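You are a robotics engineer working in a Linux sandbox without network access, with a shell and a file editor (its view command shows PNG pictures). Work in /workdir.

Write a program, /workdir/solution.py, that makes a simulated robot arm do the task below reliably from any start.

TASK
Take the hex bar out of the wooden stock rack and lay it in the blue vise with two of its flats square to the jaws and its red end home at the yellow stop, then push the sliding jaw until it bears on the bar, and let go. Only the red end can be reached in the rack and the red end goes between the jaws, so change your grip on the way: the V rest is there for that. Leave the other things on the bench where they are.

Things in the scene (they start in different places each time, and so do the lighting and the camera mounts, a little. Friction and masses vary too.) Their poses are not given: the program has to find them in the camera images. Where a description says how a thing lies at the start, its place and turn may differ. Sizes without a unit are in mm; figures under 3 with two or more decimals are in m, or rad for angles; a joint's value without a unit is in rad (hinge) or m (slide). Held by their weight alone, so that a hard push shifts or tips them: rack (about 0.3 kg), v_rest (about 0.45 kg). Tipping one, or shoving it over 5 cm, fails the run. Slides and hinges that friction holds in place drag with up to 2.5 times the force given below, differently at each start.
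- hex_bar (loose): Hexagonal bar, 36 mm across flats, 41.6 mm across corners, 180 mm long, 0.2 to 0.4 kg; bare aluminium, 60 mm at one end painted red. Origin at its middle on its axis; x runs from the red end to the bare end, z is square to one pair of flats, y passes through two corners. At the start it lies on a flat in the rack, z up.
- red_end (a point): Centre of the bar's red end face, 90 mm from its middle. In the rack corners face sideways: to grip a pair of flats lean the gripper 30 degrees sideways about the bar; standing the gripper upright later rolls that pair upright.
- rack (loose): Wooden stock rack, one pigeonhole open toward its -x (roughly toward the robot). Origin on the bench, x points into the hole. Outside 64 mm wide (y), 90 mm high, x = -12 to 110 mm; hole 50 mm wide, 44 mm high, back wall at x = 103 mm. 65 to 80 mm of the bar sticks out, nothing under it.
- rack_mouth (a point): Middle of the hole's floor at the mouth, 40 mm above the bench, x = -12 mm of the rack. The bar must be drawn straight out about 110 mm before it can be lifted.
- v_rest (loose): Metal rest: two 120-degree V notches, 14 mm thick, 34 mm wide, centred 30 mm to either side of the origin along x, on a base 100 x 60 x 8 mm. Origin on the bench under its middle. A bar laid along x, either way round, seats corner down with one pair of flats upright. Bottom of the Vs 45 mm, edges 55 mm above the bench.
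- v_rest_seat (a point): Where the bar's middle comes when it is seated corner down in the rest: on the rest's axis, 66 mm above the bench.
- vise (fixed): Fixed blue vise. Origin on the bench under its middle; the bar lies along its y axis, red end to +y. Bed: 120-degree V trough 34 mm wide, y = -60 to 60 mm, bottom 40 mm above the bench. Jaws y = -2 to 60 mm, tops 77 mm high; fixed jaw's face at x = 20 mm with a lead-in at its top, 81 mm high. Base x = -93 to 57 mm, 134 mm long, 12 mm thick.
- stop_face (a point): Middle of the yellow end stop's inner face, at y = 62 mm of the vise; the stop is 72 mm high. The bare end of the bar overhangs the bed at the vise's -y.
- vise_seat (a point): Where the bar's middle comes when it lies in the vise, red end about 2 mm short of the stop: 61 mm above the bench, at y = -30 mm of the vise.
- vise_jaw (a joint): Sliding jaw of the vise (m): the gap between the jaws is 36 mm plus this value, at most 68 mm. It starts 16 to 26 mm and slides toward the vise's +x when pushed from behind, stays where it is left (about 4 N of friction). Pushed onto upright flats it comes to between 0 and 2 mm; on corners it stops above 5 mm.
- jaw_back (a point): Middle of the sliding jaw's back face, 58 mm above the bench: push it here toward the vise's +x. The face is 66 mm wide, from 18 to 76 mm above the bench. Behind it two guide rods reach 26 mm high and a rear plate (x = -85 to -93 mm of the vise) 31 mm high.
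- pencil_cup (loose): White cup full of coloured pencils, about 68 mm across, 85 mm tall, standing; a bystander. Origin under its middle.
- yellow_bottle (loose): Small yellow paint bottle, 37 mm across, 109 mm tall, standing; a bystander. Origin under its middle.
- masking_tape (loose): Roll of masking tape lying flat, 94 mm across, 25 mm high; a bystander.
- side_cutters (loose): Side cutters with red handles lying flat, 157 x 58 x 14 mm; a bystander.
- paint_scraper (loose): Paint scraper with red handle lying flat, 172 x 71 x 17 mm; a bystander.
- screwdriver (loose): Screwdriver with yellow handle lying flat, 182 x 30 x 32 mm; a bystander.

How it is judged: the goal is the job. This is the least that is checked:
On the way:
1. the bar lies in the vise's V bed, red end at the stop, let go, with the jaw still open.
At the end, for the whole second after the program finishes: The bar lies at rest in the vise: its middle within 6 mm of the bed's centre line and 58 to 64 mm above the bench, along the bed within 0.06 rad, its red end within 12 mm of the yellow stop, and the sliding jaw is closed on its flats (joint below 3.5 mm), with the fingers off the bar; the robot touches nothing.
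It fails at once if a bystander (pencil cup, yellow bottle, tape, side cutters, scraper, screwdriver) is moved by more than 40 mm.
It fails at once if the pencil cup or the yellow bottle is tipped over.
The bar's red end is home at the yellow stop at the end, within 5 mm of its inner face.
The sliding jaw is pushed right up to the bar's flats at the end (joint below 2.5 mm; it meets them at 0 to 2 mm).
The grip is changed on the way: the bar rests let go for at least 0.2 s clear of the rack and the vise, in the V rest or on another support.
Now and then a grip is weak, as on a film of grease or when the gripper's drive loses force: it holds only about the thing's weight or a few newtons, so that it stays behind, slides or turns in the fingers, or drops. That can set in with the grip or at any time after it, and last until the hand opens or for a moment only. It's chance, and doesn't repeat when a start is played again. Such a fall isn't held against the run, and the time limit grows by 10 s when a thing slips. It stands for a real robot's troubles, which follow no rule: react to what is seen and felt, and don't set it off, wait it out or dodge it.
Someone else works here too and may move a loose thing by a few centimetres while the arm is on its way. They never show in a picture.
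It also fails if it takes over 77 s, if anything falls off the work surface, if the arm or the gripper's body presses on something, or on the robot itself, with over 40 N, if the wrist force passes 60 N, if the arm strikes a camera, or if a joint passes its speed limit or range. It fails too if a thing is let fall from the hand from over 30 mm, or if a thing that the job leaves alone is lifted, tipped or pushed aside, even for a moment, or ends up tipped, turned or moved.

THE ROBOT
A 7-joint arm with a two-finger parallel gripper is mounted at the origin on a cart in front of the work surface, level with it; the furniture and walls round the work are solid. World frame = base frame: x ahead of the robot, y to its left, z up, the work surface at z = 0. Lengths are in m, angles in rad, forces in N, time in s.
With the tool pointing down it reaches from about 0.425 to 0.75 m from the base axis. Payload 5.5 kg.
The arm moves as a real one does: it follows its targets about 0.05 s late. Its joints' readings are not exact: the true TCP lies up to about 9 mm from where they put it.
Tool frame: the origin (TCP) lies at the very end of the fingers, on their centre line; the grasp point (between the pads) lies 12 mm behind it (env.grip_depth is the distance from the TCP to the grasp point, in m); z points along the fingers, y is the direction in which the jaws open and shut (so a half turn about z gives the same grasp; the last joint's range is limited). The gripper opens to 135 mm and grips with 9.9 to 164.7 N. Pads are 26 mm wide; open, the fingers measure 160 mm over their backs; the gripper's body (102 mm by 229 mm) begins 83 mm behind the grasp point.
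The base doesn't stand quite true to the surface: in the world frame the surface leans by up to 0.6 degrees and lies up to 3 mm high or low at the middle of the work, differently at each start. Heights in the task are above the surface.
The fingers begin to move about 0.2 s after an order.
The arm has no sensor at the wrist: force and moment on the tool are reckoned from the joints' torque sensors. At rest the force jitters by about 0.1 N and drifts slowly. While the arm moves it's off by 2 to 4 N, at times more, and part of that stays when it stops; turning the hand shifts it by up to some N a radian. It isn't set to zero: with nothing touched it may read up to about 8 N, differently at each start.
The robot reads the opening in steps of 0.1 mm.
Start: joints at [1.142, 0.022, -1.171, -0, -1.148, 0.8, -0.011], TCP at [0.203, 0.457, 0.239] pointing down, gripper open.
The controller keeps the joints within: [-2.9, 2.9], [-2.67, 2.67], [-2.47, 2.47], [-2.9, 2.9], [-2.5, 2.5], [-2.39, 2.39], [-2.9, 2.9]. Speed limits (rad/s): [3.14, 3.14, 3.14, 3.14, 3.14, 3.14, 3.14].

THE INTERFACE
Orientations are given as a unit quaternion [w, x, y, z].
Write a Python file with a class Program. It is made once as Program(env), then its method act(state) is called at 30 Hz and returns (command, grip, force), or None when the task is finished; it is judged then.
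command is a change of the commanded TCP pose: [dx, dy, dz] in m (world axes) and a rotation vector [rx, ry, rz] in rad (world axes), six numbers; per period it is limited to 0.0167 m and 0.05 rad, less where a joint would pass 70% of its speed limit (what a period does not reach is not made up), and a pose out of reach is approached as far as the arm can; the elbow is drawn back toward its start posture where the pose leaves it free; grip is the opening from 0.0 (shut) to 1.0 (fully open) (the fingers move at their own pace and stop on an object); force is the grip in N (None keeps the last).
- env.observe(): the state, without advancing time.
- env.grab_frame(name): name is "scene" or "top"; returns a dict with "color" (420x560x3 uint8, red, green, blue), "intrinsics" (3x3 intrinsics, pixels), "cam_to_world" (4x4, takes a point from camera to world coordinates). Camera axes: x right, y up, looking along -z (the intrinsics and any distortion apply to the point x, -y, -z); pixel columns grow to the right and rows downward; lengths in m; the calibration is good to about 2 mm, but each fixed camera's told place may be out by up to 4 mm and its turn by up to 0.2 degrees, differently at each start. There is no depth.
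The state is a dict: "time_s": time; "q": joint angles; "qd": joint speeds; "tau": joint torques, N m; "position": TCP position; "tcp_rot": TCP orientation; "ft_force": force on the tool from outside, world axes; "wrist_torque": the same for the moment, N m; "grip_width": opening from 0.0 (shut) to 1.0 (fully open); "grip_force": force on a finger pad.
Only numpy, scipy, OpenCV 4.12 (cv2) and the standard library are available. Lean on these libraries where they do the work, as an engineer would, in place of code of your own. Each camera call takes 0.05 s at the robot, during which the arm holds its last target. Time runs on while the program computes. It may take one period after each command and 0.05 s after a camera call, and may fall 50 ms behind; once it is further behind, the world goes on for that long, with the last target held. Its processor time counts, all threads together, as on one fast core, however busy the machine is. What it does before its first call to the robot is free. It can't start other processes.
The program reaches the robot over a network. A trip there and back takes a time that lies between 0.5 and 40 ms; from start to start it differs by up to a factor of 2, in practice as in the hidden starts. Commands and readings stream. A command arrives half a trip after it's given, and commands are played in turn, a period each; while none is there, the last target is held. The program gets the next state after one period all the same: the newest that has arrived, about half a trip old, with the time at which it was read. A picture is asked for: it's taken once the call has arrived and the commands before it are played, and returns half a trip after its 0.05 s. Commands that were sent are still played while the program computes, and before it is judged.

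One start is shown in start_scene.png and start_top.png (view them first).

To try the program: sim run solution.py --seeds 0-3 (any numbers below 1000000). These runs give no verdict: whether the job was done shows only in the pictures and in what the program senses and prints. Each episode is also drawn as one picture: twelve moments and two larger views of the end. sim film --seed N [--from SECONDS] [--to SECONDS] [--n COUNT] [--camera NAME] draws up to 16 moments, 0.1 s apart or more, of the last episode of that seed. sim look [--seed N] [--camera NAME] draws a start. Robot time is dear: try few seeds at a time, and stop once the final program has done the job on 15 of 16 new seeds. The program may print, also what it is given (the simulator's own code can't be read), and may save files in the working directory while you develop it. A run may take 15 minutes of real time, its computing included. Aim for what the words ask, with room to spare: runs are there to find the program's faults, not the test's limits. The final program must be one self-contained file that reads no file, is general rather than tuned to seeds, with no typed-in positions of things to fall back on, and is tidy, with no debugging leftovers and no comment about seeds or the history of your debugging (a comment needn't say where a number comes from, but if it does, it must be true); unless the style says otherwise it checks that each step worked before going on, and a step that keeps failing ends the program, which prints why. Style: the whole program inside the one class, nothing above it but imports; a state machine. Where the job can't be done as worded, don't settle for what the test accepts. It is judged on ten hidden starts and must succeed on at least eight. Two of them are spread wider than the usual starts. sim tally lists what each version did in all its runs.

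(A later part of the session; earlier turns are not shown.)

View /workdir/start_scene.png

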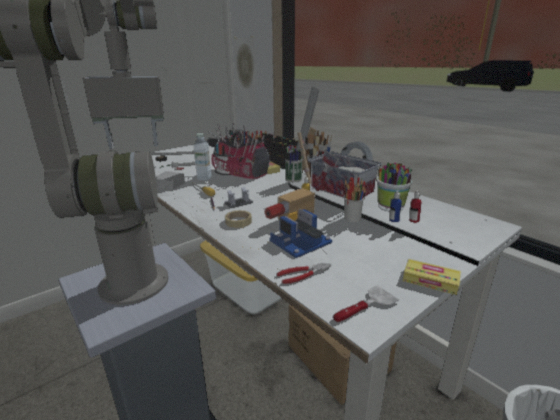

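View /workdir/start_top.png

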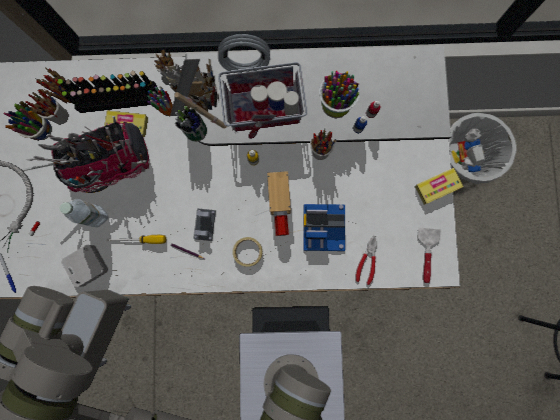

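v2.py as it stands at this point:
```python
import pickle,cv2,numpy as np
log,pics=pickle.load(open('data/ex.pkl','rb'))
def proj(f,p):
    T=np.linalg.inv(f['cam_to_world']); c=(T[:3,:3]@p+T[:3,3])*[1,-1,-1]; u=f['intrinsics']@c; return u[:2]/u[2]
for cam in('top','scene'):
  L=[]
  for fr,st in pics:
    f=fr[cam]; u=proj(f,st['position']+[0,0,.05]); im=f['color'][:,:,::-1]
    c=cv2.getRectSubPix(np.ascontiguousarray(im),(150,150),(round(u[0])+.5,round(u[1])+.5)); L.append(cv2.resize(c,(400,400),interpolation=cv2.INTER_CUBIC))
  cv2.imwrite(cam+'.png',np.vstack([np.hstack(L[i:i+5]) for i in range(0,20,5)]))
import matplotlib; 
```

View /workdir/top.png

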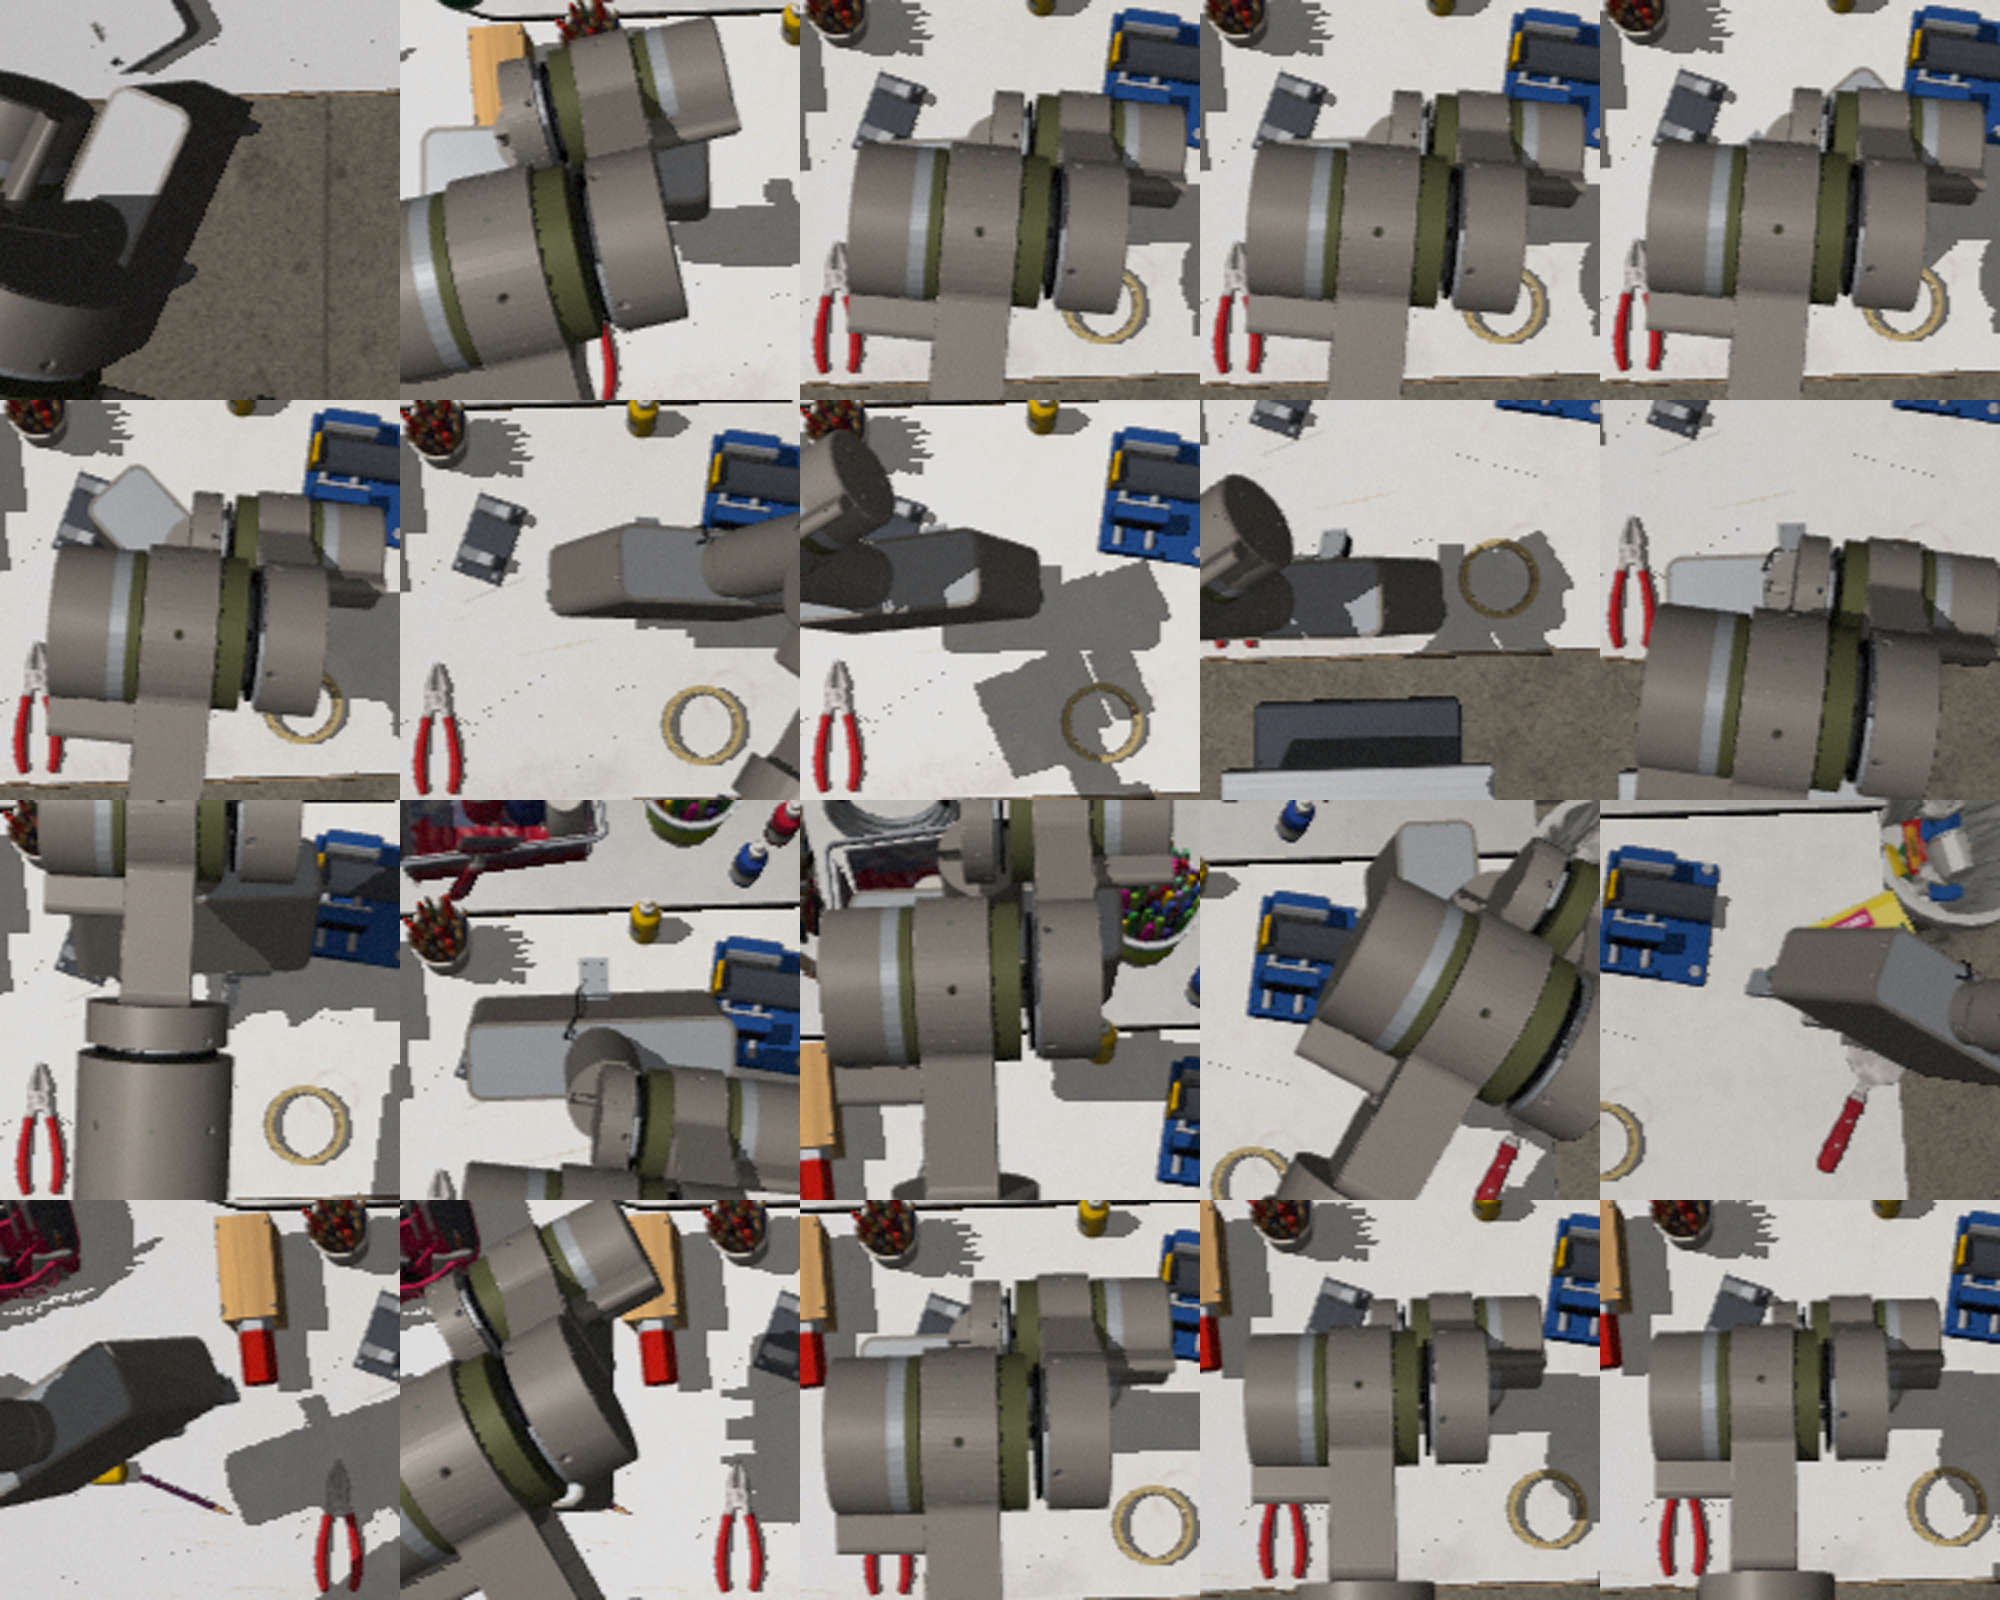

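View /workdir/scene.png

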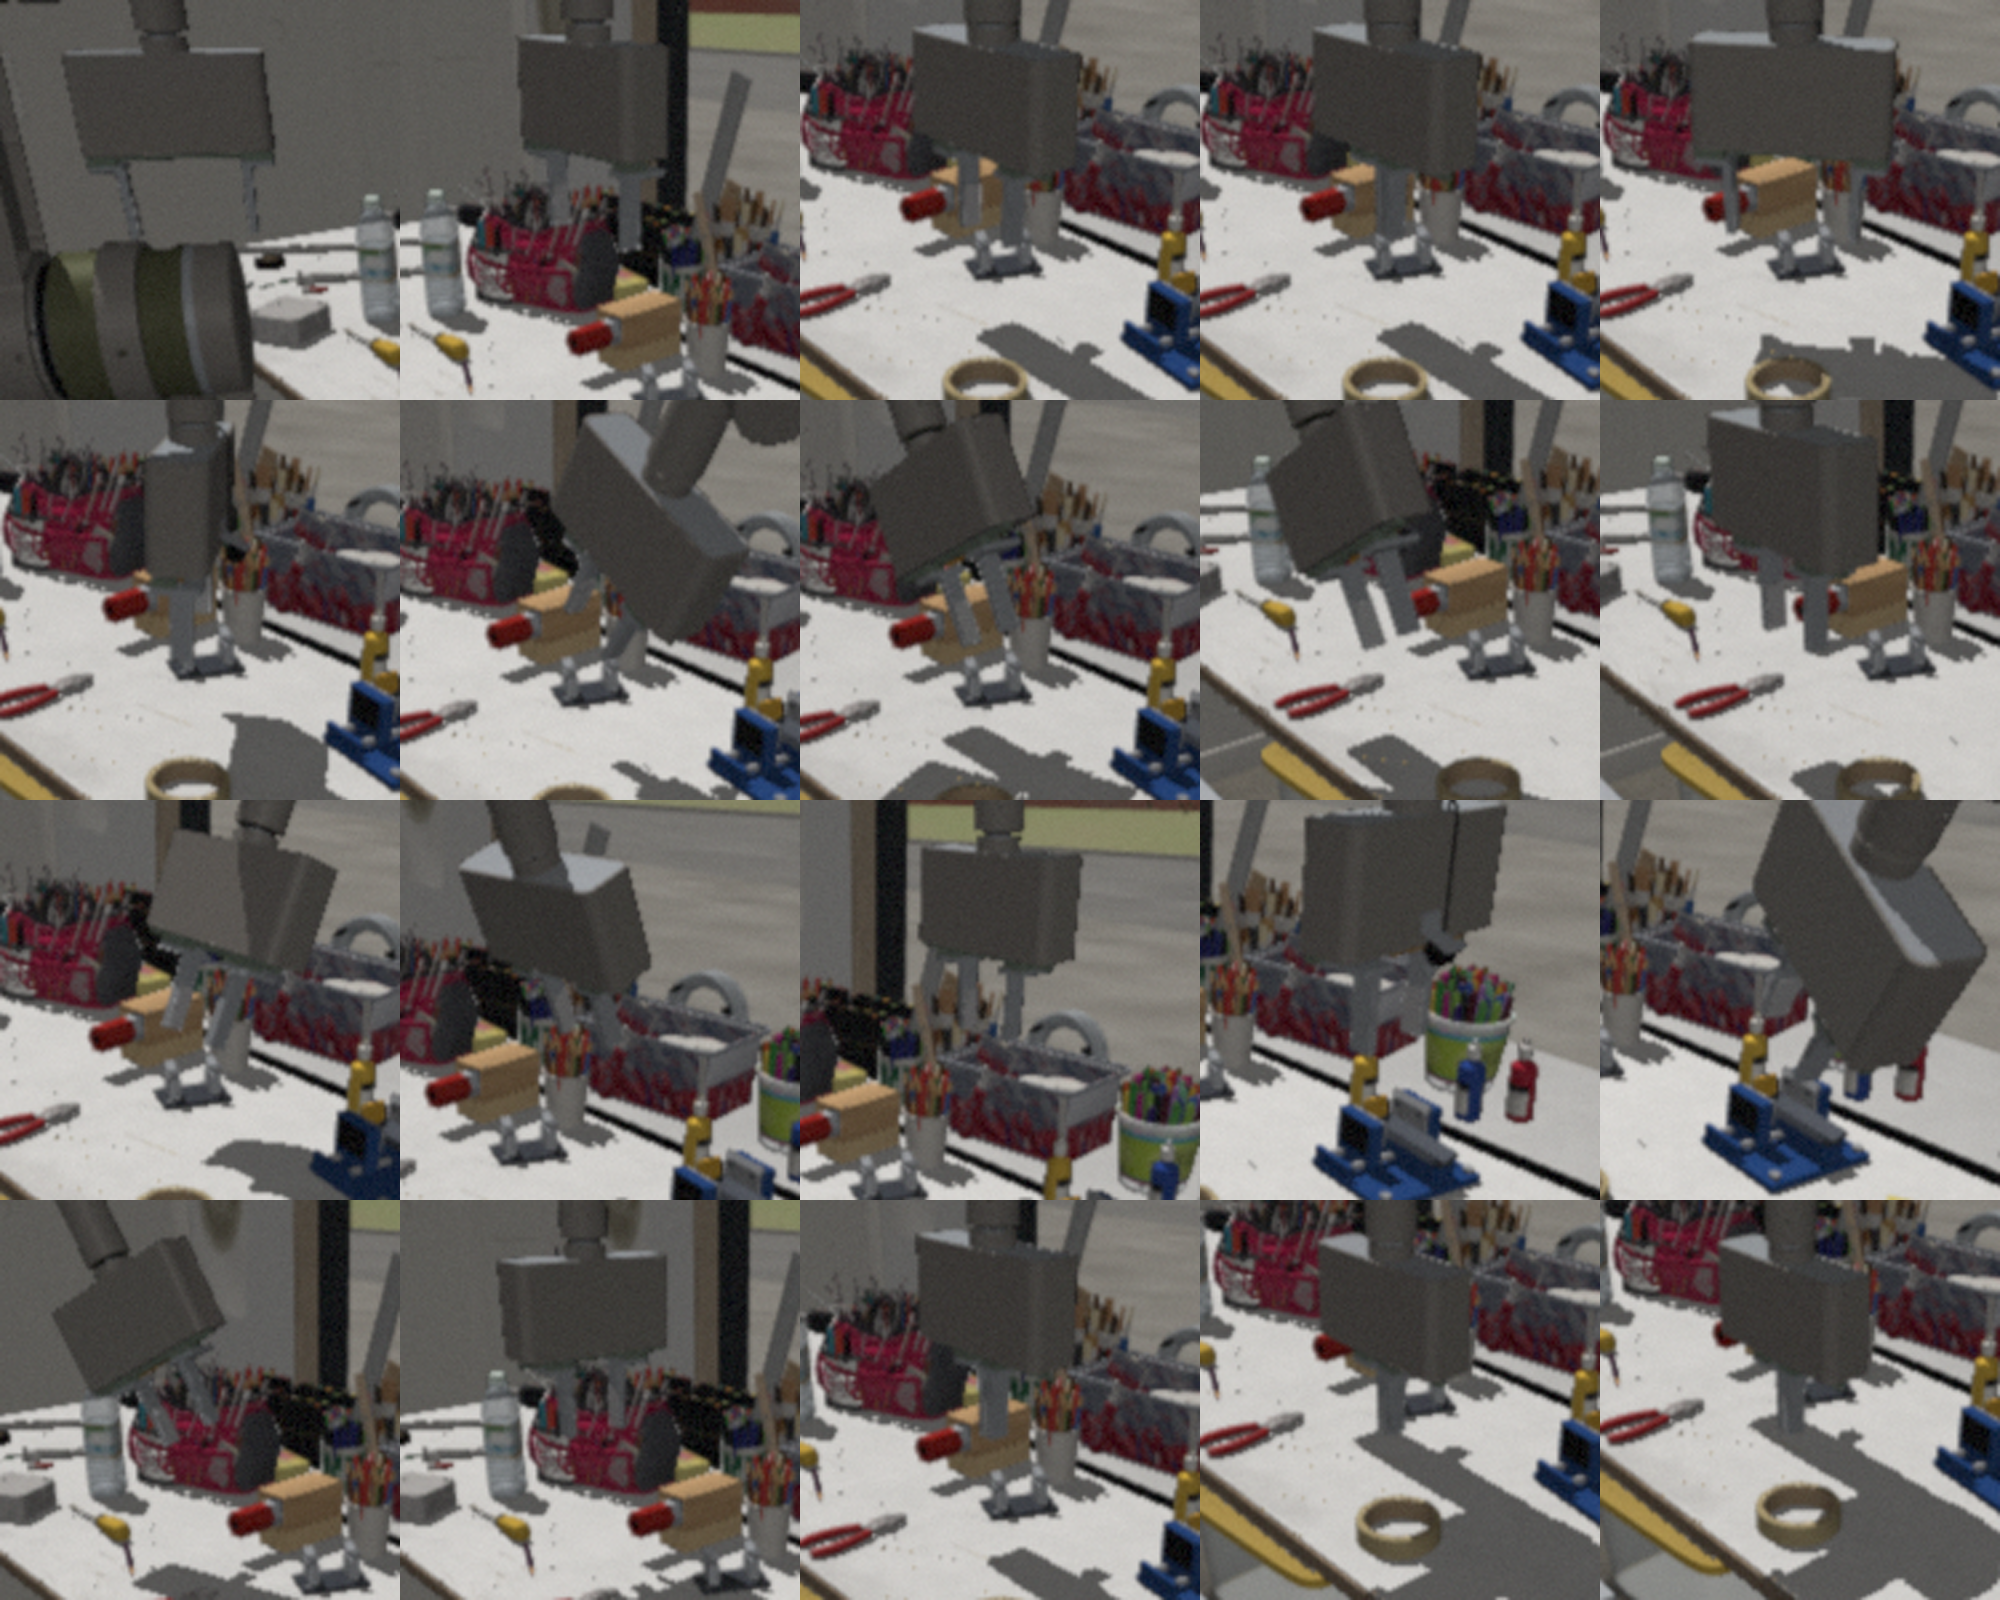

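```bash
cd /workdir; cat > plot.py <<'E'
import cv2,numpy as np
def plot(series,name,W=1800,H=260):
    ims=[]
    for title,t,Y in series:
        Y=np.array(Y).reshape(len(t),-1); im=np.full((H,W,3),255,'u1'); lo,hi=Y.min(),Y.max()+1e-9
        fx=lambda x:(60+(np.array(x)-t[0])/(t[-1]-t[0])*(W-70)); fy=lambda y:H-20-(np.array(y)-lo)/(hi-lo)*(H-40)
        for y in np.linspace(lo,hi,5): cv2.line(im,(60,int(fy(y))),(W,int(fy(y))),(225,)*3); cv2.putText(im,'%.3g'%y,(0,int(fy(y))+4),0,.45,(0,0,0))
        if lo<0<hi: cv2.line(im,(60,int(fy(0))),(W,int(fy(0))),(150,)*3)
        st=1 if t[-1]-t[0]<30 else 2
        for x in range(int(t[0])+1,int(t[-1])+1,st): cv2.line(im,(int(fx(x)),0),(int(fx(x)),H-15),(225,)*3); cv2.putText(im,str(x),(int(fx(x))-5,H-3),0,.4,(0,0,0))
        for y,c in zip(Y.T,[(0,0,255),(0,160,0),(255,0,0),(0,0,0),(200,0,200),(0,180,180),(180,180,0)]):
            cv2.polylines(im,[np.c_[fx(t),fy(y)].astype('i4')],False,c,1,cv2.LINE_AA)
        cv2.putText(im,title,(70,14),0,.5,(0,0,0)); ims.append(im)
    cv2.imwrite(name,np.vstack(ims))
E
cat > kin.py <<'E'
import pickle,numpy as np
from scipy.spatial.transform import Rotation as R
from scipy.optimize import least_squares
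from plot import plot
np.set_printoptions(precision=4,suppress=True,linewidth=150)
log,pics=pickle.load(open('data/ex.pkl','rb'))
g=lambda k:np.array([l[0][k] for l in log])
t,q,p,Q=g('time_s'),g('q'),g('position'),g('tcp_rot'); C=np.array([l[1] for l in log])
cp=p[0]+np.cumsum(C[:,:3],0)
e=(np.r_[cp[:1].repeat(4,0),cp[:-4]]-p)*1e3
plot([('err',t,np.clip(e,-12,12)),('f',t,np.clip(g('ft_force'),-12,5)),('m',t,g('wrist_torque')),('p',t,p),('grip',t,np.c_[g('grip_width'),[l[3] for l in log]])],'p.png')
Rm=R.from_quat(Q,scalar_first=True)
def fk(x,q):
    w=x[:21].reshape(7,3); w=w/np.linalg.norm(w,axis=1)[:,None]; o=x[21:45].reshape(8,3)
    r=R.identity(len(q)); P=np.zeros((len(q),3))
    for i in range(7):
        P=P+r.apply(o[i]); r=r*R.from_rotvec(q[:,i:i+1]*w[i])
    return P+r.apply(o[7]), r*R.from_rotvec(x[45:48])
idx=np.arange(0,len(q),8)
def res(x):
    P,r=fk(x,q[idx]); return np.r_[(P-p[idx]).ravel(),(r*Rm[idx].inv()).as_rotvec().ravel()*.3,1e-5*(x-x0)]
best=None
for s4 in(1,-1):
  for s7 in (1,-1):
    x0=np.r_[0,0,1, 0,1,0, 0,-1,0, 0,0,s4, 0,-1,0, 0,1,0, 0,0,s7, 0,0,0, 0,0,.3, 0,0,.5, 0,0,.2,0,0,.25,0,0,.2,0,0,.2,0,0,.2,0,0,0.]
    r=least_squares(res,x0,max_nfev=40); print(s4,s7,r.cost)
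    if best is None or r.cost<best.cost: best=r
x=best.x; w=x[:21].reshape(7,3); print(w/np.linalg.norm(w,axis=1)[:,None]); print(x[21:45].reshape(8,3),x[45:], np.abs(best.fun).max())
for st,c,_,_ in log[-5:]: print(st['position'],st['tau'])
E
python3 kin.py
```

View /workdir/p.png

```text
1 1 1.9779122407406437e-12
1 -1 7.390321777119907e-11
-1 1 0.004906959909679131
-1 -1 1.3588989746177106e-10
[[-0.  0.  1.]
 [-0.  1. -0.]
 [-0. -1. -0.]
 [ 0.  0.  1.]
 [-0. -1.  0.]
 [-0.  1. -0.]
 [ 0.  0.  1.]]
[[ 0.     -0.     -0.0107]
 [-0.      0.0071  0.2893]
 [ 0.      0.0071  0.3138]
 [ 0.      0.0071  0.1873]
 [ 0.     -0.0052  0.2373]
 [-0.     -0.0052  0.1367]
 [ 0.     -0.0052  0.2075]
 [-0.      0.      0.2075]] [-0.  0. -0.] 1.861699999879813e-06
[ 0.4997  0.     -0.0004] [ -8.6595 -42.7428  43.8332   7.3445   4.3958   0.9793  -1.0141]
[ 0.4997  0.     -0.0005] [ -8.6568 -42.7593  43.8101   7.4143   4.4716   0.9786  -0.9853]
[ 0.4997  0.     -0.0005] [ -8.6843 -42.8183  43.7989   7.4127   4.5385   1.0364  -1.0075]
[ 0.4997  0.     -0.0004] [ -8.6394 -42.9552  43.7634   7.316    4.5314   0.9428  -1.0184]
[ 0.4997  0.     -0.0005] [ -8.6453 -43.0009  43.7261   7.4198   4.5724   1.0312  -0.9944]
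```

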